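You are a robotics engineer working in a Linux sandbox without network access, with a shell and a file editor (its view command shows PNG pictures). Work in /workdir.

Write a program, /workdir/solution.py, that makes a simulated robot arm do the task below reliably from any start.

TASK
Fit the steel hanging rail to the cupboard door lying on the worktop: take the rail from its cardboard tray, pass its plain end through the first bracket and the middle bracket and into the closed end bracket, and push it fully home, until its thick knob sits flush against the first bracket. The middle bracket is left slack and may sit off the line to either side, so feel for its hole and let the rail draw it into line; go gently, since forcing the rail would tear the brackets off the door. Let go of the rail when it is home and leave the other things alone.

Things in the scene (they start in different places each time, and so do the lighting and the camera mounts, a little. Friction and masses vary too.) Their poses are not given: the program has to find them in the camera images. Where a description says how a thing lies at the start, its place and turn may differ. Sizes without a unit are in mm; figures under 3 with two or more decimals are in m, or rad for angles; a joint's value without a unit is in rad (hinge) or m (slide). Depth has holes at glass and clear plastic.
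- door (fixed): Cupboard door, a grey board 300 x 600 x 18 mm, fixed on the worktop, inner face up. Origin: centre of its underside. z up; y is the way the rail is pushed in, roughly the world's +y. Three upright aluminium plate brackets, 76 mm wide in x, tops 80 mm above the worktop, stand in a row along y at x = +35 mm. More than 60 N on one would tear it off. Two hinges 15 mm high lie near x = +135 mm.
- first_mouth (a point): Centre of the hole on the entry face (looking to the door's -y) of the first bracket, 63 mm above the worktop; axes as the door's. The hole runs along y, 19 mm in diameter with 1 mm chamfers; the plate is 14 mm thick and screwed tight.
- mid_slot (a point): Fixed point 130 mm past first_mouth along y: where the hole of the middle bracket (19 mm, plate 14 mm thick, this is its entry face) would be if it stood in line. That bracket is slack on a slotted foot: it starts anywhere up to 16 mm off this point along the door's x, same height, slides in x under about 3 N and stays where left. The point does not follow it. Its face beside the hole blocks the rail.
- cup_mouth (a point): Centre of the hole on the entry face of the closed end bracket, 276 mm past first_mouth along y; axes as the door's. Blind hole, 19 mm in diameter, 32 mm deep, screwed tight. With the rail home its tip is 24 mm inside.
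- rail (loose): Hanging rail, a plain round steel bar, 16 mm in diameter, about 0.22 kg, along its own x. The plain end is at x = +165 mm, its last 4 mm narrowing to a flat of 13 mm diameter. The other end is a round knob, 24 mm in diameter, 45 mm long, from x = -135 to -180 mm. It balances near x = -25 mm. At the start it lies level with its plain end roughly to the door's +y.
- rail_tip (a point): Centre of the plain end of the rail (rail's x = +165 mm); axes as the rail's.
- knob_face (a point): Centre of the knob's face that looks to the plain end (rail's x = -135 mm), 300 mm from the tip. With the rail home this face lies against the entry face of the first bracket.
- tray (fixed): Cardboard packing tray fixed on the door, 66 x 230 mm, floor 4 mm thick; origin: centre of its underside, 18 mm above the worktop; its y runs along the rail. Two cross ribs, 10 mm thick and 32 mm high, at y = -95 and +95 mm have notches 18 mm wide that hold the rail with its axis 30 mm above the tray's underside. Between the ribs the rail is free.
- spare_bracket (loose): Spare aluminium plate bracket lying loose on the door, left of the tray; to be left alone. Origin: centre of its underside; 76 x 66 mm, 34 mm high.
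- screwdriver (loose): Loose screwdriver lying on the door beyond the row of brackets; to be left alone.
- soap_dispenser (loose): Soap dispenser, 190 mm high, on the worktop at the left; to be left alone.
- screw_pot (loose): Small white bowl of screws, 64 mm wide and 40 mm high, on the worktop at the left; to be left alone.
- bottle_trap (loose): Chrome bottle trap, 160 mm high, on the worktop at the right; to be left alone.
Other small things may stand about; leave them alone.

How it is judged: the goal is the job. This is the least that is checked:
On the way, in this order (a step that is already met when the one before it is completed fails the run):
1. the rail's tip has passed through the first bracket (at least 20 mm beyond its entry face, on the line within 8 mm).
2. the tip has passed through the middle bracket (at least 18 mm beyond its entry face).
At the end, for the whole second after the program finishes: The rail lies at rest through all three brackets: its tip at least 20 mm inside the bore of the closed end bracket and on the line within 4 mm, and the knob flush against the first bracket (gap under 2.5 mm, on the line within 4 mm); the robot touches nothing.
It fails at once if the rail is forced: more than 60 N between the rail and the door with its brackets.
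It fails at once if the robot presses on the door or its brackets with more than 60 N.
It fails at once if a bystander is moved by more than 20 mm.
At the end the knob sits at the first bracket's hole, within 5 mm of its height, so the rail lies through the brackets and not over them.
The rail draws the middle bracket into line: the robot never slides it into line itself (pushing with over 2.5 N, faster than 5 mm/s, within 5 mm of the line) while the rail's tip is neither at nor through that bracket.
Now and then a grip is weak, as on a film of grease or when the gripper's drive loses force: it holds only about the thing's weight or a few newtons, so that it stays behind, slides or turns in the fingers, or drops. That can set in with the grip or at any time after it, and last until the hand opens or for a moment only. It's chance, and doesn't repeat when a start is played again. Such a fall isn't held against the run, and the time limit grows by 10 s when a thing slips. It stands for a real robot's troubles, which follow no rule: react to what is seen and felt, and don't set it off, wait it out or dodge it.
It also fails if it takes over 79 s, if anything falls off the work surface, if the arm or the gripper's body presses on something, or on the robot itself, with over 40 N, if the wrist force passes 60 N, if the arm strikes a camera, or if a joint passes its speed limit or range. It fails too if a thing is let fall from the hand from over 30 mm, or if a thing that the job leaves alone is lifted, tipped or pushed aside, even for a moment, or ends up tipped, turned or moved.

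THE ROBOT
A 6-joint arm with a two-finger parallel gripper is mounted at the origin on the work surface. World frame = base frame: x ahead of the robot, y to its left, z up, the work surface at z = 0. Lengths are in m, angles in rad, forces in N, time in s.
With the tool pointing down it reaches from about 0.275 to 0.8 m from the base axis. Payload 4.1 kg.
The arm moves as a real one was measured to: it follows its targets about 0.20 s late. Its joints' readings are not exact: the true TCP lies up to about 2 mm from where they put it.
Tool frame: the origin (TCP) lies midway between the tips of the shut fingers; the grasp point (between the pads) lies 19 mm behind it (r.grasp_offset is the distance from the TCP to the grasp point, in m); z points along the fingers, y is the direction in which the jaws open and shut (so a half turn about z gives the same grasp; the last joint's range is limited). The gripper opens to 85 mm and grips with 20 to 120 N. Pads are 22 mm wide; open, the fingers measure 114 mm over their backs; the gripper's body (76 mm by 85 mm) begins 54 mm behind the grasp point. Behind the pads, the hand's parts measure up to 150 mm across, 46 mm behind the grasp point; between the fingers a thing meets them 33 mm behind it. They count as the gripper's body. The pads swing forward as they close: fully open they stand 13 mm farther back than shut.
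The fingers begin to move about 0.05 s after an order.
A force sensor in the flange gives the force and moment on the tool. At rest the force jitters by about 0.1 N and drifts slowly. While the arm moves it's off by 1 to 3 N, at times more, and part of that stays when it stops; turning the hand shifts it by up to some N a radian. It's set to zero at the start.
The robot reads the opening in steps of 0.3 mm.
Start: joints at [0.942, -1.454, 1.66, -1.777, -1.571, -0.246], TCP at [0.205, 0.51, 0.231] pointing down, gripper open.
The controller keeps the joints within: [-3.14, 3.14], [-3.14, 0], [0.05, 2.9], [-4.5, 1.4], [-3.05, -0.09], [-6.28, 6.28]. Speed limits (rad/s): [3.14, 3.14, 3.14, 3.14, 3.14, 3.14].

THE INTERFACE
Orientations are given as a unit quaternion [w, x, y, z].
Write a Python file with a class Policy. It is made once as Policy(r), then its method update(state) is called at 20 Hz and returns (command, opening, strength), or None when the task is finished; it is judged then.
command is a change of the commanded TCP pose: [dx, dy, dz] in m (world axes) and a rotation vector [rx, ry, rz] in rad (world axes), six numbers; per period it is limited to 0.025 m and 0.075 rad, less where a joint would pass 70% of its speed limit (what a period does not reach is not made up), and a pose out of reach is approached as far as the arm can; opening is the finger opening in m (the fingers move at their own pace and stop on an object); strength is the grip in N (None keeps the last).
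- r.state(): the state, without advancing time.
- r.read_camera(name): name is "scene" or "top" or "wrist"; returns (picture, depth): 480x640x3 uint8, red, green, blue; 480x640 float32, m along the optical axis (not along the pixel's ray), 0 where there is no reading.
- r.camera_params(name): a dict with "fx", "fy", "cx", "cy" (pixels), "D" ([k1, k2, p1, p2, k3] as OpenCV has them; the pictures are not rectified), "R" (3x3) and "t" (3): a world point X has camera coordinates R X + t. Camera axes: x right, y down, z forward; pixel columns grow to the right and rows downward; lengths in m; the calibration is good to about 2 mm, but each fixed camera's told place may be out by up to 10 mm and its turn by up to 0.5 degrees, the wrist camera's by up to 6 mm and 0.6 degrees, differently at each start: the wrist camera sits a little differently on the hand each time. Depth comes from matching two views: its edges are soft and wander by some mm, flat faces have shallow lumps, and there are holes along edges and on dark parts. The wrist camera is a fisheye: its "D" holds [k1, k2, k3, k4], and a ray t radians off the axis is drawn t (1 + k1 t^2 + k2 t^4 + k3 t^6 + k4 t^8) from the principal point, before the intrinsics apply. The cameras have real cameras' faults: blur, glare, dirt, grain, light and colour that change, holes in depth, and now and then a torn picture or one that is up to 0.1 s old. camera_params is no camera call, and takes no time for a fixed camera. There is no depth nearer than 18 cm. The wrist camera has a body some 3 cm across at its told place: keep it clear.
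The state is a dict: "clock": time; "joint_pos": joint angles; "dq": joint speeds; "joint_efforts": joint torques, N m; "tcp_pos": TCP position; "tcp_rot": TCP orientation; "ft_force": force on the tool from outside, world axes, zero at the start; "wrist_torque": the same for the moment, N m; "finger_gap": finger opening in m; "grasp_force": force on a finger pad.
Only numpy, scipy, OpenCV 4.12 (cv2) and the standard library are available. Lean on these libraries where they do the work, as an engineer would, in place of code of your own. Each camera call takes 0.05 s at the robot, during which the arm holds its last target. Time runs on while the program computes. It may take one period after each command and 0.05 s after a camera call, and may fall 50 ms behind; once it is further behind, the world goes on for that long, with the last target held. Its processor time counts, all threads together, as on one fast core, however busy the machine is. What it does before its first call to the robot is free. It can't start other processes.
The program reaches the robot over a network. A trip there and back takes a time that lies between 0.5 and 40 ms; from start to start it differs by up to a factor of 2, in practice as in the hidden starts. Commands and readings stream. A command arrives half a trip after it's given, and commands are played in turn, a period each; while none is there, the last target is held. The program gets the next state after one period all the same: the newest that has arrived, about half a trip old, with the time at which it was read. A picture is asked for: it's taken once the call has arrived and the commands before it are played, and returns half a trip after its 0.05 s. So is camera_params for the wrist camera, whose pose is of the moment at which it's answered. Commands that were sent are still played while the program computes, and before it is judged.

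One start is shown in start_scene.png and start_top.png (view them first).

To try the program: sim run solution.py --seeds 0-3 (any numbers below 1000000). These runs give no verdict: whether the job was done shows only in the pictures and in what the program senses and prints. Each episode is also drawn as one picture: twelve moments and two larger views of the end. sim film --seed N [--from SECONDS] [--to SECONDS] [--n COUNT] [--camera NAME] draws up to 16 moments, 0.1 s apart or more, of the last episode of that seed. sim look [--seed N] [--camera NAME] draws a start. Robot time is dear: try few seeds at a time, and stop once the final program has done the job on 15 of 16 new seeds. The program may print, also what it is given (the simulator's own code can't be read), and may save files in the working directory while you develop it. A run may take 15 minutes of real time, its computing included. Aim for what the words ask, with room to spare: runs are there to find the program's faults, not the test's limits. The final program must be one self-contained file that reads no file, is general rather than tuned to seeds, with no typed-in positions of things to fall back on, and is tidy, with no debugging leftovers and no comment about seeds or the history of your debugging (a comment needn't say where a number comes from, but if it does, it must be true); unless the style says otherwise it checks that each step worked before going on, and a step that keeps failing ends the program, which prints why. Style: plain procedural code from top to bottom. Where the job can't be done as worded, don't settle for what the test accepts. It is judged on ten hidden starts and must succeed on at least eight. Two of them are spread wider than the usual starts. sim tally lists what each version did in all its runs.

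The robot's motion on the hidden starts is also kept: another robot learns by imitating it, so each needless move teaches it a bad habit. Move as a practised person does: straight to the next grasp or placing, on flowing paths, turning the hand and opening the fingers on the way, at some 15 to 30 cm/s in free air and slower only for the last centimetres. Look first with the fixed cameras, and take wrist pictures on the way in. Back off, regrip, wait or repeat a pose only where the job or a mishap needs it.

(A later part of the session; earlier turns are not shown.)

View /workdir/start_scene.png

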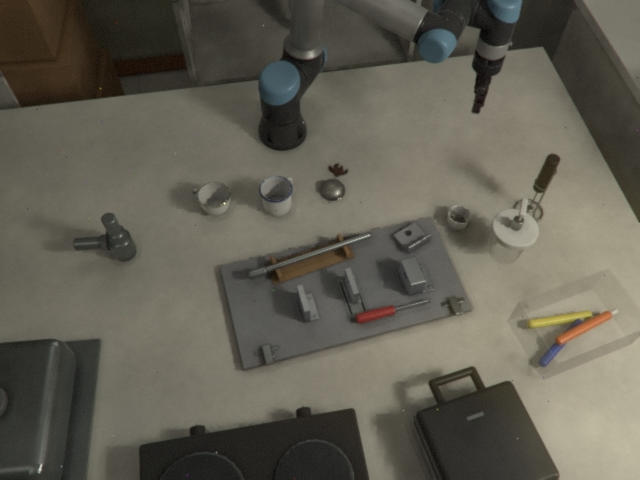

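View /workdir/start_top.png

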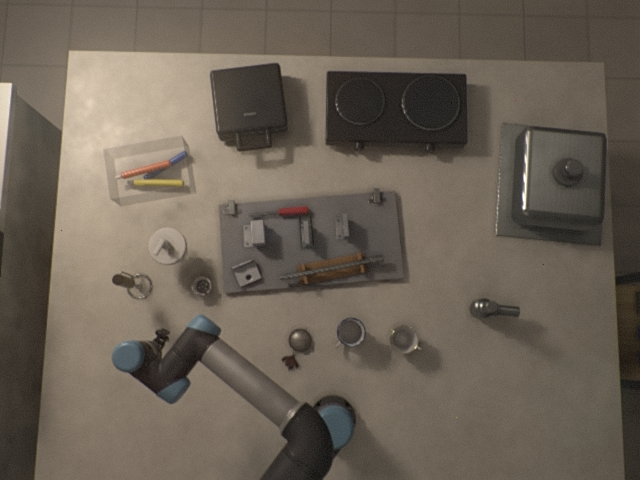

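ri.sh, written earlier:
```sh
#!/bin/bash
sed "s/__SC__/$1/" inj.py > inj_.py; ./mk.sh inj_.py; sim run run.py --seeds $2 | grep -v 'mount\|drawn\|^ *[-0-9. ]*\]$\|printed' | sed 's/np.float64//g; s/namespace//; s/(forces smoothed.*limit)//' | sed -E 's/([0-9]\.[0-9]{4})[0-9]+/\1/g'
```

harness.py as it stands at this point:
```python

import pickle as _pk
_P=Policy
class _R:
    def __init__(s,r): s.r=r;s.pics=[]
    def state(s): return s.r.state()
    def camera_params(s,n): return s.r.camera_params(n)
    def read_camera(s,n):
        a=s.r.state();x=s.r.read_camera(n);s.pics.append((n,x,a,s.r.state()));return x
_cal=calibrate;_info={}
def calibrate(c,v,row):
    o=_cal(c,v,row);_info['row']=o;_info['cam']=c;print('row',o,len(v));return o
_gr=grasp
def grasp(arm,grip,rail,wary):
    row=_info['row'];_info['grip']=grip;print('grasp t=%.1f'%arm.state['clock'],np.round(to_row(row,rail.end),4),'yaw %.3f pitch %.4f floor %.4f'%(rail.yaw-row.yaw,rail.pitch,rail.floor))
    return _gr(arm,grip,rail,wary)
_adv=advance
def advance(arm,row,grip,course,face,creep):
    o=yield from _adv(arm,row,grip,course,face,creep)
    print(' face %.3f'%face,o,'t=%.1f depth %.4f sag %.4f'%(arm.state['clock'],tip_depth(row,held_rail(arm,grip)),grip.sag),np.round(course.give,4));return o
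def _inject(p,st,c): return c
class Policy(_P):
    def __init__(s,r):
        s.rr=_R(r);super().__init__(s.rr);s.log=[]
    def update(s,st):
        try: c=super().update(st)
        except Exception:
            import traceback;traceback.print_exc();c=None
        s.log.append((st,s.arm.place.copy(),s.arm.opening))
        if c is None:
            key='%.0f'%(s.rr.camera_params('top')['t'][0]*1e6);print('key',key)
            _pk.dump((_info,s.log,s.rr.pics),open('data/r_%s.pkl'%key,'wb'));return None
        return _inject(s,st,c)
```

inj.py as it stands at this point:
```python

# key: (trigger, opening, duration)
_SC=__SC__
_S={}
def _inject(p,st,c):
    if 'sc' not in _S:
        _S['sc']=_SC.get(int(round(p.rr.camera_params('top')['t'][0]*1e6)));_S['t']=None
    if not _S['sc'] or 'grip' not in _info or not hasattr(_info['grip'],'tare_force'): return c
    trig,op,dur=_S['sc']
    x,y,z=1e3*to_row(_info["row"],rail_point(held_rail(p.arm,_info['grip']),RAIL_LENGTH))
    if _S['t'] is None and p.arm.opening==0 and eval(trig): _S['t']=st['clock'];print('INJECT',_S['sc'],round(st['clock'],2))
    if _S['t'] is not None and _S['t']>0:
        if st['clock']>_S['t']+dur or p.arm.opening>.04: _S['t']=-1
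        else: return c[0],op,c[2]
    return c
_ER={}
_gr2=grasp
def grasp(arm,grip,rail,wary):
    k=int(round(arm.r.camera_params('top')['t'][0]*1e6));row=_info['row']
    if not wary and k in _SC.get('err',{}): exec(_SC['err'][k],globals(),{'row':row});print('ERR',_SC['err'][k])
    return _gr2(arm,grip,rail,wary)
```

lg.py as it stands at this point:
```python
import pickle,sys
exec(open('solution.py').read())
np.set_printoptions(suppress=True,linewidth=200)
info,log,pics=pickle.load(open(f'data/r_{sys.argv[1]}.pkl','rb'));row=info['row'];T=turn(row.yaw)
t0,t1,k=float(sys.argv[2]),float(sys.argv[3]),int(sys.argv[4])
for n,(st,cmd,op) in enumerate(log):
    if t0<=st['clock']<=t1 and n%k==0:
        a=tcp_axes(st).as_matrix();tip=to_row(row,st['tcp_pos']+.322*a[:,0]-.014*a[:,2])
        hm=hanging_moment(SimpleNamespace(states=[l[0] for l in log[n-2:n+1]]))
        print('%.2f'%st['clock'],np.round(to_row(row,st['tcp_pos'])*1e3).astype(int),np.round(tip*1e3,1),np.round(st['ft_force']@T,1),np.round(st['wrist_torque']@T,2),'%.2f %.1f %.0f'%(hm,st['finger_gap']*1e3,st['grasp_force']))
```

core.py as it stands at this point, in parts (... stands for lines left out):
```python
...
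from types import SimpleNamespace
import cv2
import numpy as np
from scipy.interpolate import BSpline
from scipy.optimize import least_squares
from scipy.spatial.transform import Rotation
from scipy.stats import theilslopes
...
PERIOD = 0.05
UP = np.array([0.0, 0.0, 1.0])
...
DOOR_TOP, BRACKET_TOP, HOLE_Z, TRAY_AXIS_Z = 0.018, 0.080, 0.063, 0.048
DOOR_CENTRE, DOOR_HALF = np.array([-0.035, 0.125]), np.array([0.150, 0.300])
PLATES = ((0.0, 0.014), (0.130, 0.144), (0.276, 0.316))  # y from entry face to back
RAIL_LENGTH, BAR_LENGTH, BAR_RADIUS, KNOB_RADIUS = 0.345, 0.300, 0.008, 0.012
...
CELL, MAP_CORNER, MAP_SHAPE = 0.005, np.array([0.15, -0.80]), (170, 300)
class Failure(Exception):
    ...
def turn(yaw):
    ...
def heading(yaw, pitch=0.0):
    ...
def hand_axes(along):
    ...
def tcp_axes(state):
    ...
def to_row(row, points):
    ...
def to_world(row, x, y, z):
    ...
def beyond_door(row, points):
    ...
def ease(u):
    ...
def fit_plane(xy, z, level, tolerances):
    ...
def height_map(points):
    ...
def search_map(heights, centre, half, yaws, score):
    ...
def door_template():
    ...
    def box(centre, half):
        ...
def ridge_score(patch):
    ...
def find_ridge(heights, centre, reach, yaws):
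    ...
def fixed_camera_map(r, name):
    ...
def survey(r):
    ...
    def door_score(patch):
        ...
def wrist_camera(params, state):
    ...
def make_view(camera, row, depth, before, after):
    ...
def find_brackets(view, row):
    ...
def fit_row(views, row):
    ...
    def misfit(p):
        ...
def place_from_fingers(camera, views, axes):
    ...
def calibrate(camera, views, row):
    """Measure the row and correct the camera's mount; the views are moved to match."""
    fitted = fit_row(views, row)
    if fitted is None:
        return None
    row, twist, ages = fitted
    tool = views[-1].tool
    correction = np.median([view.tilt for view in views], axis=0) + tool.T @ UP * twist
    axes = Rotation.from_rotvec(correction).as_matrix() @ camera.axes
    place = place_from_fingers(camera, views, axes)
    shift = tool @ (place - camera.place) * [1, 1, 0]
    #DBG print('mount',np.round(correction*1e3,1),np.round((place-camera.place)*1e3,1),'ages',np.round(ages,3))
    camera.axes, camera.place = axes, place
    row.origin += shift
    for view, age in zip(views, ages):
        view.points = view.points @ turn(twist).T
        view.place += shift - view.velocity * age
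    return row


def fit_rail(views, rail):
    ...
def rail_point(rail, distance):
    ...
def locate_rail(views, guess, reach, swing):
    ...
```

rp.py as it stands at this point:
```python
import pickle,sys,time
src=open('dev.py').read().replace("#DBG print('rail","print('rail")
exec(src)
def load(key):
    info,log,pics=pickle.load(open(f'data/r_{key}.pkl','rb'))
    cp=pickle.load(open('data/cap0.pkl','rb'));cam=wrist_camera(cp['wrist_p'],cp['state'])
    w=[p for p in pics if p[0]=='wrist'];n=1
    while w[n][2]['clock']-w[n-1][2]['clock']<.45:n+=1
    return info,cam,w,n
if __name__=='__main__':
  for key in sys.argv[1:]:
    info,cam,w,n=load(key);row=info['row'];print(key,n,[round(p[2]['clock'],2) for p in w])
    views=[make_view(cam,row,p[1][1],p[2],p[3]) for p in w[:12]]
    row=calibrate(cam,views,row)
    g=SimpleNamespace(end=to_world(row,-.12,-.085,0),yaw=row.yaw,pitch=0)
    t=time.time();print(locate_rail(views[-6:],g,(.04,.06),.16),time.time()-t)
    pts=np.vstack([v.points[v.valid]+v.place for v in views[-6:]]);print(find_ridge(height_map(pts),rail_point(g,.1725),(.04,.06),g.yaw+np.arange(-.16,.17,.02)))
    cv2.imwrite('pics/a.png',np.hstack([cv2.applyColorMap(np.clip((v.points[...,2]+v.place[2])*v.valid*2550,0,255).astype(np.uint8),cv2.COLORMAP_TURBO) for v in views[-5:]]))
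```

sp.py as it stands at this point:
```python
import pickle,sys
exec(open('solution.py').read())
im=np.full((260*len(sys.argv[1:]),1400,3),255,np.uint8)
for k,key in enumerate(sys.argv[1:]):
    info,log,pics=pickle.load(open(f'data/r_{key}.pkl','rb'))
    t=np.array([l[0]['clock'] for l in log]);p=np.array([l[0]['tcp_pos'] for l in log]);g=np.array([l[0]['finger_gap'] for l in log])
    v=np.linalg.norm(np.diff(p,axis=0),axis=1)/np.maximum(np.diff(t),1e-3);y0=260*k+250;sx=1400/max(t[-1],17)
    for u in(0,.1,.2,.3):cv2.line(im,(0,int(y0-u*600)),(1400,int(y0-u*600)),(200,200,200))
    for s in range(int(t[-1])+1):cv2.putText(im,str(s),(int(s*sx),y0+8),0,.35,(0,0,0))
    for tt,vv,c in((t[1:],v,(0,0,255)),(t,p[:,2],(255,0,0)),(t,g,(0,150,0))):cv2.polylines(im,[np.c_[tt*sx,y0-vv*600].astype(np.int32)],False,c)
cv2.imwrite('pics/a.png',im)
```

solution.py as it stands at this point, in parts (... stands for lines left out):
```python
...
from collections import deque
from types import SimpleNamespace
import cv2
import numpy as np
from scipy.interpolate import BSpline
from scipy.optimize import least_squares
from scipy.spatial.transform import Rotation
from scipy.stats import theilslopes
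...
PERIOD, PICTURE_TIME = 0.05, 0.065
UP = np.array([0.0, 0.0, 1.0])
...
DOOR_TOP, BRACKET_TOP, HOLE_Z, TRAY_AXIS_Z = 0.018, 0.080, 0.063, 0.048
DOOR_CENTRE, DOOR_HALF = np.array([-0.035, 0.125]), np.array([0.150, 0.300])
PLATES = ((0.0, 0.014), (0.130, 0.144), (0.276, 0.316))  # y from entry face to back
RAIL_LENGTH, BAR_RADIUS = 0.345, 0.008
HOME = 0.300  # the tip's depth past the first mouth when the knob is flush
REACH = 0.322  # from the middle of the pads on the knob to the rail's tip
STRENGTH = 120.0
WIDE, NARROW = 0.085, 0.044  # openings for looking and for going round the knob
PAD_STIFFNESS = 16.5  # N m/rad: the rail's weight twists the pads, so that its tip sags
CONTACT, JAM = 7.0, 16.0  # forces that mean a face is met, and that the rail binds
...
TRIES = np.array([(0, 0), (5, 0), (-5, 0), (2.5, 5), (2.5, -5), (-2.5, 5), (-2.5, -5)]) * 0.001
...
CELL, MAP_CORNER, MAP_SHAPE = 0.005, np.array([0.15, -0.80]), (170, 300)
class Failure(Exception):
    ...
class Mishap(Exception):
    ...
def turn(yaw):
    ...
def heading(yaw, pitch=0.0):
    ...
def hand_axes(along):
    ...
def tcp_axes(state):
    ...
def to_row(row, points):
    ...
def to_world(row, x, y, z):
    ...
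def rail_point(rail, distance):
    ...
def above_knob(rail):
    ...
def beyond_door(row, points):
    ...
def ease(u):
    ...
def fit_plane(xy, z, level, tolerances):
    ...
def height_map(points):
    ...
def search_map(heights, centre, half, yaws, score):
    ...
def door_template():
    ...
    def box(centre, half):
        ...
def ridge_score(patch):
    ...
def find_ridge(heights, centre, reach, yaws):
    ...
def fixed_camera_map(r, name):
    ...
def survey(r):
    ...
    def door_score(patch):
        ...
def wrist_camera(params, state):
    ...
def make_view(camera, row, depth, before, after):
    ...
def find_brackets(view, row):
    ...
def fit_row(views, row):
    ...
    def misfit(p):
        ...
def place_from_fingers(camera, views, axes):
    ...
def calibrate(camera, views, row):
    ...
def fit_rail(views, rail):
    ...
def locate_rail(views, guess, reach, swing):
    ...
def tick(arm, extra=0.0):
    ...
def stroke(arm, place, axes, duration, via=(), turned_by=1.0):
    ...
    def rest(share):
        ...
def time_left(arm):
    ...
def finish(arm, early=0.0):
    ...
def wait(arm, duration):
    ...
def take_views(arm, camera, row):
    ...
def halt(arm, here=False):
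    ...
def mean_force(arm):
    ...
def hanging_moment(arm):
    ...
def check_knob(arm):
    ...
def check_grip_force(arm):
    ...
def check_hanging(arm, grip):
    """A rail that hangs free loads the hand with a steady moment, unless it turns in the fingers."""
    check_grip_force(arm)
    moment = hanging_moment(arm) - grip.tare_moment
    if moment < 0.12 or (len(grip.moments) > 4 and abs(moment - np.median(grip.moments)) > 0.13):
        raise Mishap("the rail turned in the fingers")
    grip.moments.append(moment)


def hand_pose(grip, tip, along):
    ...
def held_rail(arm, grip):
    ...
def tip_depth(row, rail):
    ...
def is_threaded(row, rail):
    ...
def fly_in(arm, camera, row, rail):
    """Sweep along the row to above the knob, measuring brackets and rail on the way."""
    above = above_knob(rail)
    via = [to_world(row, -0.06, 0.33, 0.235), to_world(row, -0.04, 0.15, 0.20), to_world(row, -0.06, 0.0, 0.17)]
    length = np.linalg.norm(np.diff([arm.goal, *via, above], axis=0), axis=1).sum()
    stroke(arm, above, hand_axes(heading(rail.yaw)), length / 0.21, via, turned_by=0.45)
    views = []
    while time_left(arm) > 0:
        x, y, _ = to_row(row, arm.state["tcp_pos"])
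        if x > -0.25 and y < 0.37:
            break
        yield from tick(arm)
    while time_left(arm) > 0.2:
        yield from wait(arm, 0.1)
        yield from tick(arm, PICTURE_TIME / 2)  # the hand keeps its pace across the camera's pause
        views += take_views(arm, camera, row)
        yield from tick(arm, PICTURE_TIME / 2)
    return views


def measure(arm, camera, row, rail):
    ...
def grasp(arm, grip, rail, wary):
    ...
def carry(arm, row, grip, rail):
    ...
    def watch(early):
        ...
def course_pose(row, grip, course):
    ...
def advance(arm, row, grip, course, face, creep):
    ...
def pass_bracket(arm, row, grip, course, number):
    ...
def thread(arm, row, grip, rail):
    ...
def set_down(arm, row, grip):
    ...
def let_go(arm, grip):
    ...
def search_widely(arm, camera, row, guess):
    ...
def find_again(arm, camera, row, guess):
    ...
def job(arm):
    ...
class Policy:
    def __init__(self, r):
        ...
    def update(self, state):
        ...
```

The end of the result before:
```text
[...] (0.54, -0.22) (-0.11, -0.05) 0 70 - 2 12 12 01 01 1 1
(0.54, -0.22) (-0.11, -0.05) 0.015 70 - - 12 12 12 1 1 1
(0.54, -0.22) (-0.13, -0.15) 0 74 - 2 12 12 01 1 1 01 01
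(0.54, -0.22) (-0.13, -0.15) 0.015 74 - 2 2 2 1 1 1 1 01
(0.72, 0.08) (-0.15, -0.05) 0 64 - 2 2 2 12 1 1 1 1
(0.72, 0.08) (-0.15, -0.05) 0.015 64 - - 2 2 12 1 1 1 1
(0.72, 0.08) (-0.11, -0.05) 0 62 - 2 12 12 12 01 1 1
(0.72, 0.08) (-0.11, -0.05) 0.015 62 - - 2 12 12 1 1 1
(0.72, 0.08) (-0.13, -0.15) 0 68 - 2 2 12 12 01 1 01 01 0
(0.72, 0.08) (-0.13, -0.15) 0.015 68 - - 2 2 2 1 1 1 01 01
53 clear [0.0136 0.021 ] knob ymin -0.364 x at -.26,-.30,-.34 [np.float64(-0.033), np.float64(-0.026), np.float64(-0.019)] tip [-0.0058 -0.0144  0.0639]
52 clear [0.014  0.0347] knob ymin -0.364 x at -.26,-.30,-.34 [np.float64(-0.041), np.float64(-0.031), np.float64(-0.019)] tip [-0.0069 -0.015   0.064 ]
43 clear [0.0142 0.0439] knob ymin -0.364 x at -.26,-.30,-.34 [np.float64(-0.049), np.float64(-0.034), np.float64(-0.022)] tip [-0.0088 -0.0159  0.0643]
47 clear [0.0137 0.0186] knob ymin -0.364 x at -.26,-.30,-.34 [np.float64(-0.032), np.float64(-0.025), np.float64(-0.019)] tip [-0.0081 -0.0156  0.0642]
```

```bash
cd /workdir; python3 - <<'E'
s=open('dev.py').read()
def rep(a,b):
    global s
    assert a in s,a
    s=s.replace(a,b)
rep("((-0.05, 0.38, 0.24), (0.015, 0.20, 0.225), (-0.02, 0.07, 0.21))","((-0.10, 0.46, 0.24), (-0.04, 0.30, 0.23), (-0.06, 0.13, 0.21))")
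rep('''    """Sweep along the row to above the rail's balance point, taking pictures on the way."""
    axes = hand_axes(heading(rail.yaw))
''','''    """Sweep along the row to above the rail, the hand tilted to look ahead, taking pictures."""
    axes = hand_axes(heading(rail.yaw, -0.3))
''')
rep("BALANCE - 0.02, 0.18)","BALANCE - 0.05, 0.19)");rep("y < 0.39","y < 0.40")
open('dev.py','w').write(s)
E
python3 off.py | head -24
```

```text
(0.54, 0.05) (-0.15, -0.05) 0 55 2 2 2 12 1 1 01
(0.54, 0.05) (-0.15, -0.05) 0.015 55 2 2 2 12 1 1 1
(0.54, 0.05) (-0.11, -0.05) 0 55 2 2 2 12 1 1 1
(0.54, 0.05) (-0.11, -0.05) 0.015 55 - 2 2 2 1 1 1
(0.54, 0.05) (-0.13, -0.15) 0 63 2 2 2 1 1 01 01 0 0
(0.54, 0.05) (-0.13, -0.15) 0.015 63 2 2 2 12 1 1 01 0 0
(0.7, -0.22) (-0.15, -0.05) 0 75 2 2 2 1 1 1 01 01
(0.7, -0.22) (-0.15, -0.05) 0.015 75 2 2 2 12 1 1 1 01
(0.7, -0.22) (-0.11, -0.05) 0 76 2 2 2 1 1 1 1 01
(0.7, -0.22) (-0.11, -0.05) 0.015 76 2 2 2 12 1 1 1 1
(0.7, -0.22) (-0.13, -0.15) 0 83 2 2 2 1 1 01 01 0 0 0
(0.7, -0.22) (-0.13, -0.15) 0.015 83 2 2 2 12 1 1 01 0 0 0
(0.54, -0.22) (-0.15, -0.05) 0 66 2 2 12 1 1 1 01
(0.54, -0.22) (-0.15, -0.05) 0.015 66 2 2 2 1 1 1 01
(0.54, -0.22) (-0.11, -0.05) 0 66 2 2 2 1 1 1 1
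(0.54, -0.22) (-0.11, -0.05) 0.015 66 2 2 2 12 1 1 1
(0.54, -0.22) (-0.13, -0.15) 0 73 2 2 2 1 1 01 01 0 0
(0.54, -0.22) (-0.13, -0.15) 0.015 73 2 2 2 12 1 1 01 0 0
(0.72, 0.08) (-0.15, -0.05) 0 60 2 2 2 1 1 1 01
(0.72, 0.08) (-0.15, -0.05) 0.015 60 2 2 2 12 1 1 01
(0.72, 0.08) (-0.11, -0.05) 0 60 2 2 2 12 1 1 1
(0.72, 0.08) (-0.11, -0.05) 0.015 60 - 2 2 12 1 1 1
(0.72, 0.08) (-0.13, -0.15) 0 68 2 2 2 1 1 01 01 0 0
(0.72, 0.08) (-0.13, -0.15) 0.015 68 2 2 2 12 1 1 01 0 0
```

```bash
cd /workdir; python3 - <<'E'
s=open('dev.py').read()
def rep(a,b):
    global s
    assert a in s,a
    s=s.replace(a,b)
rep("heading(rail.yaw, -0.3)","heading(rail.yaw, -0.4)")
rep("BALANCE - 0.05, 0.19)","BALANCE - 0.07, 0.19)");rep("y < 0.40","y < 0.43")
rep("((-0.10, 0.46, 0.24), (-0.04, 0.30, 0.23), (-0.06, 0.13, 0.21))","((-0.10, 0.48, 0.24), (-0.05, 0.32, 0.23), (-0.06, 0.15, 0.21))")
rep("    while time_left(arm) > 0.2:\n        yield from wait(arm, 0.05)","    while time_left(arm) > 0.1:\n        yield from wait(arm, 0.05)")
open('dev.py','w').write(s)
E
python3 off.py | head -24
python3 - <<'E'
s=open('/workdir/harness.py').read()
a=s.index('def grasp');b=s.index('_adv=')
s=s[:a]+'''def grasp(arm,row,grip,rail):
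    _info['grip']=grip;print('grasp t=%.1f'%arm.state['clock'],np.round(to_row(row,rail.end),4),'yaw %.3f pitch %.4f'%(rail.yaw-row.yaw,rail.pitch))
    return _gr(arm,row,grip,rail)
'''+s[b:]
s=s.replace("sag %.4f'","M %.3f'").replace("grip.sag","grip.moment").replace("print('row',o,len(v))","print('row',o,' '.join(''.join(str(n) for n,_ in w.brackets) or '-' for w in v))")
open('/workdir/harness.py','w').write(s)
s=open('/workdir/inj.py').read()
s=s.replace("def grasp(arm,grip,rail,wary):","def grasp(arm,row,grip,rail):").replace("not wary and","not hasattr(grip,'hold') and").replace("_gr2(arm,grip,rail,wary)","_gr2(arm,row,grip,rail)").replace("p.arm.opening>.04","p.arm.opening>.03")
open('/workdir/inj.py','w').write(s)
s=open('/workdir/lg.py').read()
s=s.replace(".322*a","(.322 if st['finger_gap']>.018 else .19)*a").replace("hanging_moment","jaw_moment")
open('/workdir/lg.py','w').write(s)
E
./ri.sh "{}" 0-1; ./ri.sh "{}" 20;./ri.sh "{}" 25
```

```text
(0.54, 0.05) (-0.15, -0.05) 0 59 2 2 2 12 1 1 01 01 0
(0.54, 0.05) (-0.15, -0.05) 0.015 59 2 2 2 2 1 1 01 01 0
(0.54, 0.05) (-0.11, -0.05) 0 59 - 2 02 02 1 1 1 01 01
(0.54, 0.05) (-0.11, -0.05) 0.015 59 - 2 2 2 12 1 1 01 01
(0.54, 0.05) (-0.13, -0.15) 0 66 - 2 2 2 1 1 01 01 0 0 0
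(0.54, 0.05) (-0.13, -0.15) 0.015 66 - 2 2 2 12 1 01 01 0 0 0
(0.7, -0.22) (-0.15, -0.05) 0 77 2 2 2 1 1 01 01 01 0
(0.7, -0.22) (-0.15, -0.05) 0.015 77 2 2 2 12 1 1 01 01 0
(0.7, -0.22) (-0.11, -0.05) 0 77 2 2 02 12 1 1 01 01 01
(0.7, -0.22) (-0.11, -0.05) 0.015 77 2 2 2 12 1 1 1 01 01
(0.7, -0.22) (-0.13, -0.15) 0 84 2 2 2 12 1 01 01 0 0 0 0
(0.7, -0.22) (-0.13, -0.15) 0.015 84 2 2 2 12 1 1 01 0 0 0 0
(0.54, -0.22) (-0.15, -0.05) 0 70 2 2 2 1 1 01 01 0 0
(0.54, -0.22) (-0.15, -0.05) 0.015 70 2 2 2 12 1 1 01 01 0
(0.54, -0.22) (-0.11, -0.05) 0 70 2 2 02 12 1 1 01 01 01
(0.54, -0.22) (-0.11, -0.05) 0.015 70 2 2 2 12 1 1 1 01 01
(0.54, -0.22) (-0.13, -0.15) 0 75 2 2 2 1 1 01 01 0 0 0
(0.54, -0.22) (-0.13, -0.15) 0.015 75 2 2 2 12 1 01 01 0 0 0
(0.72, 0.08) (-0.15, -0.05) 0 65 2 2 2 12 1 1 01 0 0
(0.72, 0.08) (-0.15, -0.05) 0.015 65 2 2 2 12 1 1 01 01 0
(0.72, 0.08) (-0.11, -0.05) 0 65 2 2 02 12 1 1 01 01 01
(0.72, 0.08) (-0.11, -0.05) 0.015 65 - 2 2 12 1 1 1 01 01
(0.72, 0.08) (-0.13, -0.15) 0 72 2 2 2 12 1 01 01 0 0 0 0
(0.72, 0.08) (-0.13, -0.15) 0.015 72 2 2 2 12 1 1 01 0 0 0 0
seed 0: ran (28.16 s, 0.19 s of it while the program computed)
  peaks : {'wrist_N': 23.82, 'joint_speed': 0.27}
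    row (origin=array([ 0.5748, -0.0119 ,  0.        ]), yaw=(-0.1455), slack=(-0.0036)) 2 2 2 21 1 1 10 10 10
    grasp t=4.3 [-0.1079 -0.0581  0.0472] yaw 0.055 pitch 0.0015
    hold 0.19 room 0.0214
    At 6.4 s the grip has lost its force.
    again [-0.1055 -0.0518  0.0475] 0.0614 -0.0009 0.2924 False -0.0034
    grasp t=9.3 [-0.1055 -0.0519  0.0476] yaw 0.061 pitch -0.0009
    hold 0.19 room 0.0218
    At 11.4 s the rail binds.
    again [-0.1068 -0.0544  0.0471] 0.0563 0.0008 0.2900 False -0.0040
    grasp t=13.6 [-0.1069 -0.0544  0.0472] yaw 0.056 pitch 0.0008
    hold 0.19 room 0.0219
     face 0.000 True t=19.1 depth 0.0061 M -0.013 [0. 0.]
     face 0.130 True t=20.9 depth 0.1364 M -0.013 [0. 0.]
     face 0.276 True t=24.8 depth 0.2822 M 0.290 [0. 0.]
     face 0.300 False t=25.7 depth 0.3010 M 0.290 [0. 0.]
    final ((0.3012), (0.3009), array([0.0016  , 0.0062, 0.0609]), (0.0049), (0.0020))
    The rail is home.
    key 29852
seed 1: ran (23.76 s, 0.27 s of it while the program computed)
  peaks : {'wrist_N': 14.81, 'joint_speed': 0.26}
    row (origin=array([0.5930, 0.0447, 0.        ]), yaw=(0.0075), slack=(-0.0064)) 2 2 2 21 1 1 10 0 0 0
    grasp t=4.4 [-0.1098 -0.1477  0.0477] yaw 0.082 pitch -0.0004
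    hold 0.19 room 0.0209
    At 6.4 s the grip has lost its force.
    again [-0.1085  -0.1502  0.0470] 0.0814 0.0014 0.1936 False -0.0071
    grasp t=9.4 [-0.1085 -0.1502  0.047 ] yaw 0.081 pitch 0.0015
    hold 0.19 room 0.0214
     face 0.000 True t=14.4 depth 0.0060 M 0.005 [0. 0.]
     face 0.130 True t=16.2 depth 0.1365 M 0.005 [0. 0.]
     face 0.276 True t=20.1 depth 0.2823 M 0.290 [0. 0.]
     face 0.300 False t=21.2 depth 0.3038 M 0.290 [0. 0.]
    final ((0.3018), (0.3038), array([0.0006, 0.0068, 0.0613 ]), (-0.0001), (0.0025))
    The rail is home.
    key 60156
2 run
seed 20: ran (18.41 s, 0.17 s of it while the program computed)
  peaks : {'wrist_N': 14.26, 'joint_speed': 0.19}
    row (origin=array([ 0.5596, -0.1779,  0.        ]), yaw=(-0.1491), slack=(0.0085)) 2 2 21 1 1 10 10 0 0 0
    grasp t=4.9 [-0.1286 -0.1162  0.0475] yaw -0.032 pitch -0.0012
    hold 0.19 room 0.0214
     face 0.000 True t=9.8 depth 0.0061 M -0.001 [0. 0.]
     face 0.130 True t=11.5 depth 0.1363 M -0.001 [0. 0.]
     face 0.276 True t=15.4 depth 0.2822 M 0.290 [0. 0.]
     face 0.300 False t=15.9 depth 0.2957 M 0.290 [0. 0.]
    final ((0.3005), (0.2956), array([0.0032, 0.0055, 0.0610 ]), (0.0013), (0.0013))
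    The rail is home.
    key 4298
1 run
seed 25: ran (20.75 s, 0.23 s of it while the program computed)
  peaks : {'wrist_N': 11.42, 'joint_speed': 0.33}
    row (origin=array([ 0.6677, -0.1872,  0.        ]), yaw=(0.1144), slack=(0.0045)) 2 2 21 1 1 1 10 0 0 0
    again [-0.1276 -0.0947  0.0476] -0.0394 -4.5897e-06 0.2500 False 0.0046
    grasp t=6.3 [-0.1277 -0.0947  0.0476] yaw -0.039 pitch -0.0000
    hold 0.19 room 0.0218
     face 0.000 True t=11.6 depth 0.0061 M -0.005 [0. 0.]
     face 0.130 True t=13.4 depth 0.1367 M -0.005 [0. 0.]
     face 0.276 True t=17.3 depth 0.2823 M 0.290 [0. 0.]
     face 0.300 False t=18.2 depth 0.3017 M 0.290 [0. 0.]
    final ((0.3010), (0.3016), array([0.0008, 0.0060, 0.0614]), (-0.0003), (5.3220e-05))
    The rail is home.
    key 38241
1 run
```

```bash
cd /workdir; python3 lg.py 29852 5.6 6.7 1;echo; python3 lg.py 60156 5.8 6.6 2; echo; python3 lg.py 29852 10.5 11.8 1; echo; python3 lg.py 4298 11 16.2 2
```

```text
5.61 [-116   96   37] [-134.1  417.8   50.7] [-2.6  0.2  0.1] [-0.01  0.08  0.01] 0.02 36.0 0
5.66 [-117   96   36] [-134.2  418.    49.6] [-2.3 -0.1 -0.1] [0.   0.09 0.01] 0.01 36.0 0
5.71 [-117   97   35] [-134.2  418.1   49. ] [-2.1 -0.7  0.1] [-0.01  0.08  0.01] 0.00 36.0 0
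5.76 [-117   97   34] [-134.2  418.1   48.5] [-2.2 -0.4  0. ] [-0.01  0.08  0.  ] 0.01 36.0 0
5.81 [-117   97   34] [-134.2  418.2   48.3] [-2.3  0.1 -0.1] [-0.    0.08  0.01] 0.01 31.3 0
5.86 [-116   97   34] [-134.2  418.2   48.1] [-2.3  0.  -0. ] [0.   0.06 0.  ] 0.00 24.1 0
5.91 [-117   97   34] [-127.   286.4   47.8] [-2.3 -0.1 -0. ] [-0.02  0.1   0.01] -0.01 16.5 0
5.96 [-116   97   34] [-126.8  286.4   48. ] [-4.4 -0.4  7.8] [-0.11  0.63  0.01] 0.01 12.2 117
6.01 [-116   97   34] [-126.8  286.4   48.1] [-4.6 -0.5  7. ] [-0.12  0.65  0.04] 0.07 12.2 117
6.06 [-116   97   34] [-126.7  286.4   48.1] [-4.5 -0.6  7.2] [-0.12  0.68  0.04] 0.08 12.2 117
6.11 [-116   97   34] [-126.8  286.4   48.1] [-3.9 -0.6  5.7] [-0.09  0.49  0.03] 0.08 12.2 117
6.16 [-116   97   34] [-126.9  286.4   48.3] [-1.8  0.  -0.9] [-0.   -0.06  0.01] 0.06 12.2 116
6.21 [-117   97   35] [-127.1  286.4   48.9] [-2.5 -0.5 -2.5] [-0.04  0.08  0.01] 0.00 13.6 65
6.26 [-117   97   36] [-127.2  286.4   50.5] [-2.7 -0.5 -2.7] [-0.04  0.07  0.01] 0.03 14.2 51
6.31 [-117   97   39] [-127.2  286.4   52.8] [-3.  -0.3 -2.8] [0.01 0.09 0.01] 0.03 14.2 50
6.36 [-117   96   42] [-127.1  286.2   55.8] [-2.4 -0.1 -2.6] [-0.    0.09  0.01] -0.00 14.2 50
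6.41 [-116   96   45] [-126.9  285.7   59.1] [-2.6  0.  -2.4] [0.01 0.09 0.01] 0.02 14.2 50
6.46 [-116   95   48] [-126.7  284.9   62.3] [-2.6 -0.2 -2.1] [-0.02  0.08  0.01] 0.01 14.2 50
6.51 [-116   94   51] [-126.4  284.2   64.8] [-3.3 -0.7 -1.9] [-0.03  0.08  0.01] 0.01 14.2 50
6.56 [-115   94   52] [-126.3  283.6   66.4] [-3.1 -0.9 -2.3] [-0.03  0.08  0.01] 0.01 14.2 50
6.61 [-115   94   53] [-126.3  283.2   67.5] [-2.6 -0.  -2.3] [-0.02  0.08  0.01] 0.01 14.2 50
6.66 [-115   93   54] [-126.2  283.    68.1] [-2.4  0.2 -1.9] [-0.01  0.09  0.01] 0.01 14.2 50

5.80 [-122    7   35] [-148.9  327.5   48.3] [1.8 1.9 0.3] [ 0.02 -0.01 -0.03] -0.01 36.0 0
5.90 [-123    7   34] [-148.9  327.6   47.8] [1.5 2.1 0.3] [ 0.01 -0.01 -0.02] -0.01 24.1 0
6.00 [-122    7   34] [-137.8  196.1   47.9] [-1.2  2.2  8.7] [0.15 0.52 0.01] -0.05 12.2 117
6.10 [-122    7   34] [-137.8  196.1   47.9] [-1.   2.5  8.5] [ 0.15  0.59 -0.02] -0.18 12.2 117
6.20 [-122    7   34] [-137.9  196.1   48.1] [ 2.   2.4 -0. ] [ 0.03 -0.2  -0.02] -0.15 12.2 117
6.30 [-123    7   36] [-138.2  196.1   50.4] [ 1.4  2.2 -2.9] [ 0.   -0.01 -0.02] -0.01 14.2 46
6.40 [-123    7   42] [-138.1  195.9   55.7] [ 1.3  2.9 -2. ] [ 0.03  0.02 -0.01] 0.00 14.2 45
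6.50 [-122    5   48] [-137.5  194.5   62.2] [ 2.2  1.6 -2.1] [ 0.   -0.   -0.03] -0.02 14.2 45
6.60 [-121    4   52] [-136.9  193.1   66.4] [ 2.1  2.4 -2.2] [-0.02 -0.03 -0.02] -0.00 14.2 45

10.53 [-114  102   89] [-133.8  423.2  102.5] [-2.6 -0.7  0.4] [-0.02  0.11  0.03] -0.02 36.0 0
10.57 [-114  102   78] [-133.9  423.5   92.2] [-2.6 -0.6  0.4] [-0.01  0.09  0.02] 0.02 36.0 0
10.62 [-114  102   69] [-134.1  423.7   82.8] [-1.7 -0.7  0. ] [-0.02  0.08  0.01] 0.01 36.0 0
10.68 [-115  102   61] [-134.2  423.9   74.3] [-2.2 -0.5  0.6] [-0.    0.08 -0.  ] 0.02 36.0 0
10.72 [-115  103   53] [-134.4  424.    66.9] [-2.1 -0.5  0. ] [0.01 0.09 0.  ] 0.00 36.0 0
10.78 [-115  103   47] [-134.5  424.1   60.9] [-3.2 -0.8 -0. ] [-0.    0.11  0.01] -0.01 36.0 0
10.82 [-115  103   42] [-134.7  424.1   56.2] [-2.6 -1.  -0.5] [0.01 0.1  0.01] -0.00 36.0 0
10.88 [-115  103   39] [-134.8  424.2   52.8] [-2.9 -0.3 -0.4] [0.   0.11 0.  ] -0.01 36.0 0
10.93 [-115  103   37] [-134.7  424.2   50.8] [-2.4 -0.4 -0.6] [-0.    0.09  0.01] -0.01 36.0 0
10.97 [-115  103   36] [-134.8  424.2   49.4] [-2.3 -0.4 -0.3] [-0.01  0.06 -0.01] 0.00 36.0 0
11.03 [-115  103   35] [-134.8  424.2   48.5] [-2.4 -0.2 -0.1] [-0.01  0.08  0.  ] 0.01 36.0 0
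11.07 [-115  103   34] [-134.8  424.2   48. ] [-2.7 -0.1 -0.5] [0.   0.09 0.  ] 0.01 36.0 0
11.12 [-115  103   34] [-134.8  424.2   47.7] [-2.6 -0.4 -0.4] [-0.02  0.09  0.01] -0.00 31.3 0
11.18 [-115  103   34] [-134.8  424.2   47.5] [-2.9 -0.4 -0.5] [-0.01  0.09  0.01] 0.01 24.1 0
11.22 [-115  103   34] [-126.8  292.5   47.5] [-8.8 -0.5  1.8] [-0.03  1.86 -0.02] 0.00 16.5 4
11.28 [-115  103   34] [-127.1  292.5   47.5] [-14.9  -2.   14.6] [-0.42  3.1  -0.05] -0.08 12.2 117
11.32 [-115  103   34] [-127.1  292.5   47.5] [-13.9  -2.   12.9] [-0.43  2.94 -0.08] 0.23 12.2 117
11.38 [-115  103   34] [-127.1  292.5   47.5] [-13.8  -2.3  12.9] [-0.46  2.97 -0.08] 0.25 12.2 117
11.43 [-115  103   34] [-127.1  292.5   47.5] [-12.6  -2.   10.5] [-0.41  2.65 -0.07] 0.28 12.2 117
11.47 [-115  103   34] [-127.1  292.5   47.6] [-10.5  -1.5   5.5] [-0.32  2.11 -0.08] 0.25 12.2 117
11.53 [-116  103   34] [-127.2  292.5   47.7] [-9.3 -1.3  3. ] [-0.23  1.78 -0.06] 0.19 12.2 117
11.57 [-116  103   34] [-127.2  292.5   47.8] [-8.5 -1.   1.6] [-0.2   1.58 -0.08] 0.13 12.2 117
11.62 [-116  103   34] [-127.2  292.5   47.8] [-8.1 -0.8  0.9] [-0.17  1.43 -0.06] 0.10 12.2 117
11.68 [-116  103   34] [-127.2  292.5   47.8] [-9.2 -1.4  3.7] [-0.21  1.74 -0.07] 0.08 12.2 118
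11.72 [-115  103   34] [-127.1  292.5   47.6] [-12.9  -1.7  11.9] [-0.37  2.73 -0.08] 0.10 12.2 119
11.78 [-115  103   34] [-127.1  292.5   47.5] [-15.8  -2.2  17.6] [-0.51  3.52 -0.07] 0.20 12.2 119

11.04 [ -5 -64  49] [  7.9 125.1  63. ] [ 1.2 -1.7 -2.5] [-0.19 -0.67 -0.22] 0.16 12.2 117
11.14 [ -4 -62  49] [  8.1 127.9  63. ] [ 1.6 -1.5 -2.2] [-0.22 -0.73 -0.2 ] 0.19 12.2 117
11.24 [ -4 -59  49] [  8.3 130.2  63. ] [ 1.8 -1.5 -1.8] [-0.23 -0.75 -0.19] 0.20 12.2 117
11.34 [ -4 -57  49] [  8.4 132.3  62.9] [ 1.8 -1.3 -1.8] [-0.24 -0.75 -0.19] 0.19 12.2 117
11.44 [ -4 -55  49] [  8.5 134.3  62.9] [ 1.9 -1.7 -2.2] [-0.21 -0.64 -0.13] 0.17 12.2 117
11.54 [ -4 -53  49] [  8.7 136.3  62.9] [ 1.9 -1.7 -2.1] [-0.22 -0.68 -0.16] 0.16 12.2 117
11.64 [ -4 -51  49] [  8.8 138.3  62.9] [ 1.6 -1.  -2. ] [-0.21 -0.71 -0.13] 0.17 12.2 117
11.74 [ -4 -49  49] [  9.  140.5  62.9] [ 2.2 -1.4 -1.9] [-0.25 -0.69 -0.14] 0.17 12.2 117
11.84 [ -3 -45  49] [  9.2 144.4  62.9] [ 1.7 -1.3 -2.5] [-0.27 -0.73 -0.18] 0.18 12.2 117
11.94 [ -3 -40  49] [  9.6 149.4  63. ] [ 1.7 -1.  -2.3] [-0.23 -0.76 -0.14] 0.19 12.2 117
12.04 [ -3 -36  49] [  9.9 153.8  63. ] [ 2.2 -1.6 -2.1] [-0.21 -0.82 -0.12] 0.20 12.2 117
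12.14 [ -2 -34  49] [ 10.  156.1  63. ] [ 2.6 -1.5 -2.4] [-0.23 -0.85 -0.14] 0.21 12.2 117
12.24 [ -3 -32  49] [ 18.6 288.8  62.9] [-1.2 -0.7  0.2] [ 0.    0.03 -0.03] -0.02 24.4 0
12.34 [ -3 -33  49] [ 18.5 288.6  63. ] [-1.2 -0.7  0.1] [ 0.04  0.01 -0.02] 0.04 39.1 0
12.44 [ -3 -36  49] [ 18.2 284.9  63.1] [-1.8  0.8  0.2] [ 0.09  0.01 -0.01] 0.03 44.1 0
12.54 [ -3 -46  49] [ 17.7 275.7  63.2] [-1.1  0.8 -0.3] [ 0.09 -0.    0.  ] 0.01 44.1 0
12.64 [ -4 -60  48] [ 16.9 261.   63.4] [-1.   0.5 -0. ] [ 0.05  0.01 -0.01] 0.02 44.1 0
12.74 [ -5 -79  47] [ 15.9 242.4  63.7] [-0.9  0.  -0.9] [ 0.01  0.01 -0.01] 0.01 44.1 0
12.84 [ -6 -99  47] [ 14.7 221.7  63.9] [-0.4  0.2 -0.6] [-0.02  0.01 -0.01] 0.01 44.1 0
12.94 [  -8 -120   46] [ 13.4 201.1  64.3] [-1.1 -0.4  0.8] [-0.06  0.    0.01] -0.00 44.1 0
13.04 [  -9 -138   45] [ 12.2 182.6  64.5] [-0.4  0.4  0.3] [-0.11 -0.01  0.01] -0.01 44.1 0
13.14 [ -10 -152   45] [ 11.2 168.6  64.7] [-1.8 -0.5 -0. ] [-0.15  0.02 -0.  ] -0.02 44.1 0
13.24 [ -11 -160   45] [ 10.6 160.6  64.8] [-0.8 -0.6  0.7] [-0.12  0.02 -0.  ] -0.02 44.1 0
13.34 [ -11 -164   45] [ 10.2 157.2  64.8] [-1.5 -0.2  0.1] [-0.06  0.01 -0.01] -0.01 44.1 0
13.44 [ -11 -165   44] [ 10.1 155.9  64.9] [-0.9  0.1  0.3] [-0.05  0.01 -0.01] -0.00 44.1 0
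13.54 [ -11 -166   44] [ 10.  155.4  64.9] [-1.   0.3  0.4] [-0.06  0.01  0.  ] -0.00 31.9 0
13.64 [ -11 -166   45] [ 10.2 155.2  65.1] [0.6 0.9 3.5] [ 0.21 -0.5  -0.03] 0.06 20.0 117
13.74 [ -11 -166   45] [ 10.2 155.1  65.1] [0.6 0.6 3.1] [ 0.1  -0.49 -0.03] -0.14 20.0 118
13.84 [ -11 -166   45] [ 10.2 155.2  65.2] [ 0.9 -0.4  2. ] [-0.23 -0.55 -0.05] -0.10 20.0 118
13.94 [ -11 -164   45] [ 10.2 157.2  65.5] [-0.5 -1.6  0.4] [-0.26 -0.3  -0.12] 0.13 20.0 118
14.04 [ -10 -157   46] [  9.8 163.6  66.3] [-0.3 -1.5 -1.1] [-0.2  -0.11 -0.15] 0.10 20.0 118
14.14 [  -7 -146   47] [  8.2 174.9  67.3] [-0.4 -1.6 -1.6] [-0.34 -0.18 -0.28] 0.27 20.0 118
14.24 [  -4 -132   48] [  4.8 189.3  68.1] [ 0.1 -1.6 -1.6] [-0.57 -0.65 -0.78] 0.31 20.0 118
14.34 [   0 -117   49] [  0.5 204.6  68.4] [ 2.6 -0.7 -1.1] [-0.44 -0.83 -0.88] 0.48 20.0 118
14.44 [   2 -101   49] [ -3.1 220.3  68.5] [ 2.4 -1.4 -1. ] [-0.46 -0.88 -0.81] 0.41 20.0 118
14.54 [  2 -86  49] [ -4.  235.5  68.6] [ 2.5 -1.1 -3.1] [-0.46 -0.83 -0.69] 0.49 20.0 118
14.64 [  1 -73  49] [ -2.6 248.7  68.6] [ 1.1 -1.6 -2.1] [-0.37 -0.64 -0.52] 0.47 20.0 118
14.74 [  1 -63  49] [ -1.1 259.1  68.6] [ 0.8 -0.6 -1. ] [-0.3  -0.42 -0.35] 0.31 20.0 118
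14.84 [  0 -55  49] [ -0.4 266.3  68.6] [-0.3 -0.5 -1.1] [-0.3  -0.36 -0.3 ] 0.33 20.0 118
14.94 [  0 -51  49] [ -0.1 270.6  68.6] [ 0.2 -1.1 -1.7] [-0.33 -0.38 -0.3 ] 0.34 20.0 118
15.04 [  0 -48  49] [  0.  273.4  68.6] [ 1.1 -1.4 -1.2] [-0.45 -0.47 -0.3 ] 0.33 20.0 118
15.14 [  0 -46  49] [  0.2 275.7  68.6] [ 1.  -3.1 -1.5] [-0.67 -0.53 -0.22] 0.41 20.0 118
15.24 [  0 -44  49] [  0.1 277.9  68.6] [ 0.8 -1.7 -1.5] [-0.33 -0.49 -0.2 ] 0.32 20.0 118
15.34 [  0 -42  49] [  0.1 280.   68.6] [ 0.1 -1.6 -0.9] [-0.24 -0.41 -0.2 ] 0.26 20.0 118
15.44 [  0 -40  49] [  0.1 281.9  68.6] [ 0.6 -1.6 -1.4] [-0.5  -0.47 -0.17] 0.49 20.0 118
15.54 [  0 -38  49] [  0.1 283.9  68.6] [ 0.1 -1.5 -1.7] [-0.48 -0.46 -0.17] 0.48 20.0 118
15.64 [  0 -36  49] [  0.2 285.9  68.5] [ 0.7 -2.1 -1.7] [-0.57 -0.43 -0.13] 0.48 20.0 118
15.74 [  0 -32  49] [  0.2 289.7  68.6] [ 0.7 -2.2 -0.9] [-0.52 -0.49 -0.14] 0.48 20.0 118
15.84 [  0 -28  49] [  0.1 293.3  68.6] [ 0.9 -1.3 -1.4] [-0.49 -0.5  -0.14] 0.48 20.0 118
15.94 [  0 -26  49] [  0.2 295.4  68.4] [  1.2 -10.1  -2.4] [-2.62 -0.61 -0.15] 0.51 20.0 118
16.04 [  0 -26  49] [  0.4 295.8  68. ] [-1.9 -2.2  0.4] [-0.27  0.09  0.01] 4.02 24.9 0
16.14 [  0 -25  49] [  0.1 296.4  68.7] [-1.2 -0.4  0.3] [-0.03  0.01 -0.02] 0.04 39.7 0
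```

```bash
cd /workdir; cat > bias.py <<'E'
import pickle,sys,time
exec(open('dev.py').read().replace("#DBG print('mount","print('mount"))
np.set_printoptions(suppress=True,linewidth=200,precision=1)
cp=pickle.load(open('data/cap0.pkl','rb'))
for key in sys.argv[1:]:
    info,log,pics=pickle.load(open(f'data/r_{key}.pkl','rb'));cam=wrist_camera(cp['wrist_p'],cp['state'])
    w=[p for p in pics if p[0]=='wrist'];n=1
    while w[n][2]['clock']-w[n-1][2]['clock']<.45:n+=1
    row=info['row'];views=[make_view(cam,row,p[1][1],p[2],p[3]) for p in w[:n]];print(key)
    row=calibrate(cam,views,row)
    later=[make_view(cam,row,p[1][1],p[2],p[3]) for p in w[n:]]
    for tag,vs in(('fly',views),('later',later)):
      for v in vs:
        for k,seen in find_brackets(v,row):
            print('  ',tag,k,'rel',seen@turn(row.yaw)*1e3,'res',(to_row(row,v.place+seen)[:2]-[row.slack*(k==1),np.mean(PLATES[k])])*1e3)
    g=SimpleNamespace(end=to_world(row,-.12,-.095,0),yaw=row.yaw,pitch=0)
    r0=locate_rail(views,g,(.04,.06),.16,True) 
    for m in(5,6,7,8,12):
        r=locate_rail(views[-m:],r0 or g,(.04,0),.16,True);print('  rail',m,r and (to_row(row,rail_point(r,.155))*1e3,round(r.yaw-row.yaw,3)))
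E
python3 bias.py 4298 38241 60156 29852
```

```text
4298
mount [0.6 8.5 8.7] [1.6 0.9 0. ] ages [-0. -0. -0.  0.  0.  0. -0. -0.  0. -0.]
   fly 2 rel [  69.9 -211.6 -256.4] res [-0.1  0.1]
   fly 2 rel [  49.  -156.7 -250.9] res [-0.2  0. ]
   fly 2 rel [  41.   -95.3 -245.1] res [0.4 0.2]
   fly 1 rel [  49.2 -254.3 -245.1] res [-0.   0.2]
   fly 1 rel [  49.8 -193.6 -239. ] res [0. 0.]
   fly 1 rel [  57.6 -137.5 -232.8] res [ 0.4 -0.4]
   fly 1 rel [  67.9  -86.6 -227. ] res [-0.7  0.2]
   fly 0 rel [  60.5 -217.2 -227. ] res [ 0.6 -0.4]
   fly 1 rel [  81.3  -43.4 -222.1] res [ 0.  -0.7]
   fly 0 rel [  72.9 -172.3 -222.1] res [0.2 0.4]
   fly 0 rel [  84.4 -136.1 -217.9] res [-0.2  0.5]
   fly 0 rel [  94.5 -107.5 -214.7] res [-0.5  0.3]
   fly 0 rel [ 102.8  -87.8 -212.3] res [ 0.1 -0.1]
   later 0 rel [ -14.2  -34.  -211.6] res [ 1.3 -0.1]
  rail 5 None
  rail 6 (array([-123.7,   38.7,   47.3]), np.float64(-0.031))
  rail 7 (array([-123.8,   37.9,   47.3]), np.float64(-0.031))
  rail 8 (array([-123.8,   37.9,   47.3]), np.float64(-0.03))
  rail 12 (array([-124. ,   35.1,   47.3]), np.float64(-0.029))
38241
mount [-3.6 -1.5  7.4] [ 6.5  4.5 -1.7] ages [ 0.  0.  0.  0.  0.  0. -0. -0.  0. -0.]
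   fly 2 rel [  66.  -214.9 -258. ] res [0.2 0.1]
   fly 2 rel [  51.5 -154.8 -252.1] res [-0.2 -0.2]
   fly 2 rel [  46.7  -93.5 -246.2] res [-0.   0.7]
   fly 1 rel [  51.3 -254.7 -246.2] res [-0.  -1.6]
   fly 1 rel [  54.6 -193.7 -240. ] res [ 0.5 -0.3]
   fly 1 rel [  62.8 -140.9 -233.9] res [ 0.  -0.3]
   fly 1 rel [  74.6  -92.4 -228.2] res [-0.2 -0.1]
   fly 1 rel [  87.6  -50.7 -223.3] res [-0.1  0.3]
   fly 0 rel [  82.2 -180.5 -223.3] res [-0.9  0.6]
   fly 0 rel [  94.8 -148.1 -219.3] res [0.1 0.1]
   fly 0 rel [ 104.  -123.4 -216.3] res [-0.1  0.1]
   fly 0 rel [ 111.  -107.5 -214.4] res [0.6 0.1]
   later 1 rel [ 111.     8.8 -333.2] res [0.2 0.5]
   later 0 rel [ 106.9 -121.4 -333.2] res [0.7 0.3]
   later 1 rel [ 110.5    7.9 -334.8] res [-0.  0.]
   later 0 rel [ 105.1 -121.9 -334.8] res [-1.   0.2]
   later 0 rel [ -18.7  -44.1 -215.9] res [0.3 0.8]
  rail 5 None
  rail 6 (array([-122.2,   58.1,   47.7]), np.float64(-0.036))
  rail 7 (array([-122.3,   57.2,   47.7]), np.float64(-0.036))
  rail 8 (array([-122.4,   57.1,   47.7]), np.float64(-0.036))
  rail 12 (array([-122.6,   54.8,   47.7]), np.float64(-0.035))
60156
mount [0.5 5.3 5.8] [ 4.8  5.3 -1.4] ages [-0.  0.  0. -0.  0.  0. -0.  0.  0. -0.]
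   fly 2 rel [  93.9 -244.2 -261. ] res [0.1 0.5]
   fly 2 rel [  69.2 -194.2 -254.5] res [-0.1 -0.1]
   fly 2 rel [  58.9 -132.2 -248.6] res [-0.1 -0.1]
   fly 2 rel [  58.1  -68.9 -242.3] res [0.2 0. ]
   fly 1 rel [  51.8 -228.  -242.3] res [ 0.4 -0.1]
   fly 1 rel [  57.4 -168.6 -236.3] res [ 0.7 -0.3]
   fly 1 rel [  65.2 -111.8 -230.4] res [-0.4  0. ]
   fly 1 rel [  75.5  -61.  -225.3] res [-0.5  0.1]
   fly 0 rel [  82.  -190.6 -225.3] res [-0.4  0.6]
   fly 0 rel [  92.1 -148.2 -220.9] res [-0.2 -0.1]
   fly 0 rel [ 101.5 -112.4 -217.3] res [ 0.2 -0.4]
   fly 0 rel [ 108.7  -86.4 -214.8] res [ 0.6 -0.3]
   later 1 rel [ 100.4   57.2 -330.2] res [-0.8  0.2]
   later 0 rel [ 108.4  -72.7 -330.2] res [0.7 0.3]
   later 1 rel [ 100.9   56.7 -333.1] res [-0.4 -0.3]
   later 0 rel [ 108.6  -72.9 -333.1] res [0.7 0.1]
   later 0 rel [ -18.9  -45.4 -214.8] res [ 1.  -0.1]
  rail 5 (array([-122.4,    6.8,   47.6]), np.float64(0.081))
  rail 6 (array([-122.5,    8. ,   47.6]), np.float64(0.082))
  rail 7 (array([-122.5,    6.8,   47.6]), np.float64(0.082))
  rail 8 (array([-122.7,    8. ,   47.6]), np.float64(0.082))
  rail 12 (array([-122.6,    6.8,   47.6]), np.float64(0.081))
29852
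mount [-5.9  4.7  3.7] [ 5.2 -2.2  0.3] ages [-0.  0.  0.  0.  0.  0.  0. -0.  0.]
   fly 2 rel [  98.  -232.3 -257.4] res [0.2 0.7]
   fly 2 rel [  70.2 -182.3 -251.1] res [-0.  -0.2]
   fly 2 rel [  59.5 -119.9 -245.5] res [-0.2 -0.1]
   fly 2 rel [  59.5  -60.4 -239.1] res [0.1 0. ]
   fly 1 rel [  55.3 -219.5 -239.1] res [-0.4 -0.1]
   fly 1 rel [  62.8 -164.4 -232.3] res [ 0.2 -0.3]
   fly 1 rel [  74.3 -116.2 -225.8] res [ 0.2 -0.3]
   fly 1 rel [  87.1  -76.8 -219.9] res [ 0.1 -0.5]
   fly 0 rel [  90.8 -206.  -219.9] res [-0.   0.3]
   fly 1 rel [  99.1  -46.8 -215.1] res [ 0.3 -0.3]
   fly 0 rel [ 102.5 -176.1 -215.1] res [-0.   0.3]
   fly 1 rel [ 106.5  -27.7 -211.8] res [-0.5 -0. ]
   fly 0 rel [ 110.8 -157.  -211.8] res [0.  0.6]
   later 1 rel [ 103.6  -33.2 -327. ] res [-0.  -0.1]
   later 1 rel [ 104.2  -33.3 -329.8] res [ 0.4 -0.2]
   later 1 rel [ 103.2  -43.3 -327. ] res [-0.8 -0.1]
   later 1 rel [ 104.2  -42.8 -329.8] res [0.1 0.3]
   later 0 rel [ -11.6  -43.2 -212.1] res [1.3 0.1]
  rail 5 None
  rail 6 (array([-116.5,   96.7,   47.5]), np.float64(0.055))
  rail 7 (array([-116.7,  100. ,   47.4]), np.float64(0.054))
  rail 8 (array([-116.7,  100. ,   47.5]), np.float64(0.054))
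  rail 12 (array([-116.7,  100. ,   47.4]), np.float64(0.054))
```

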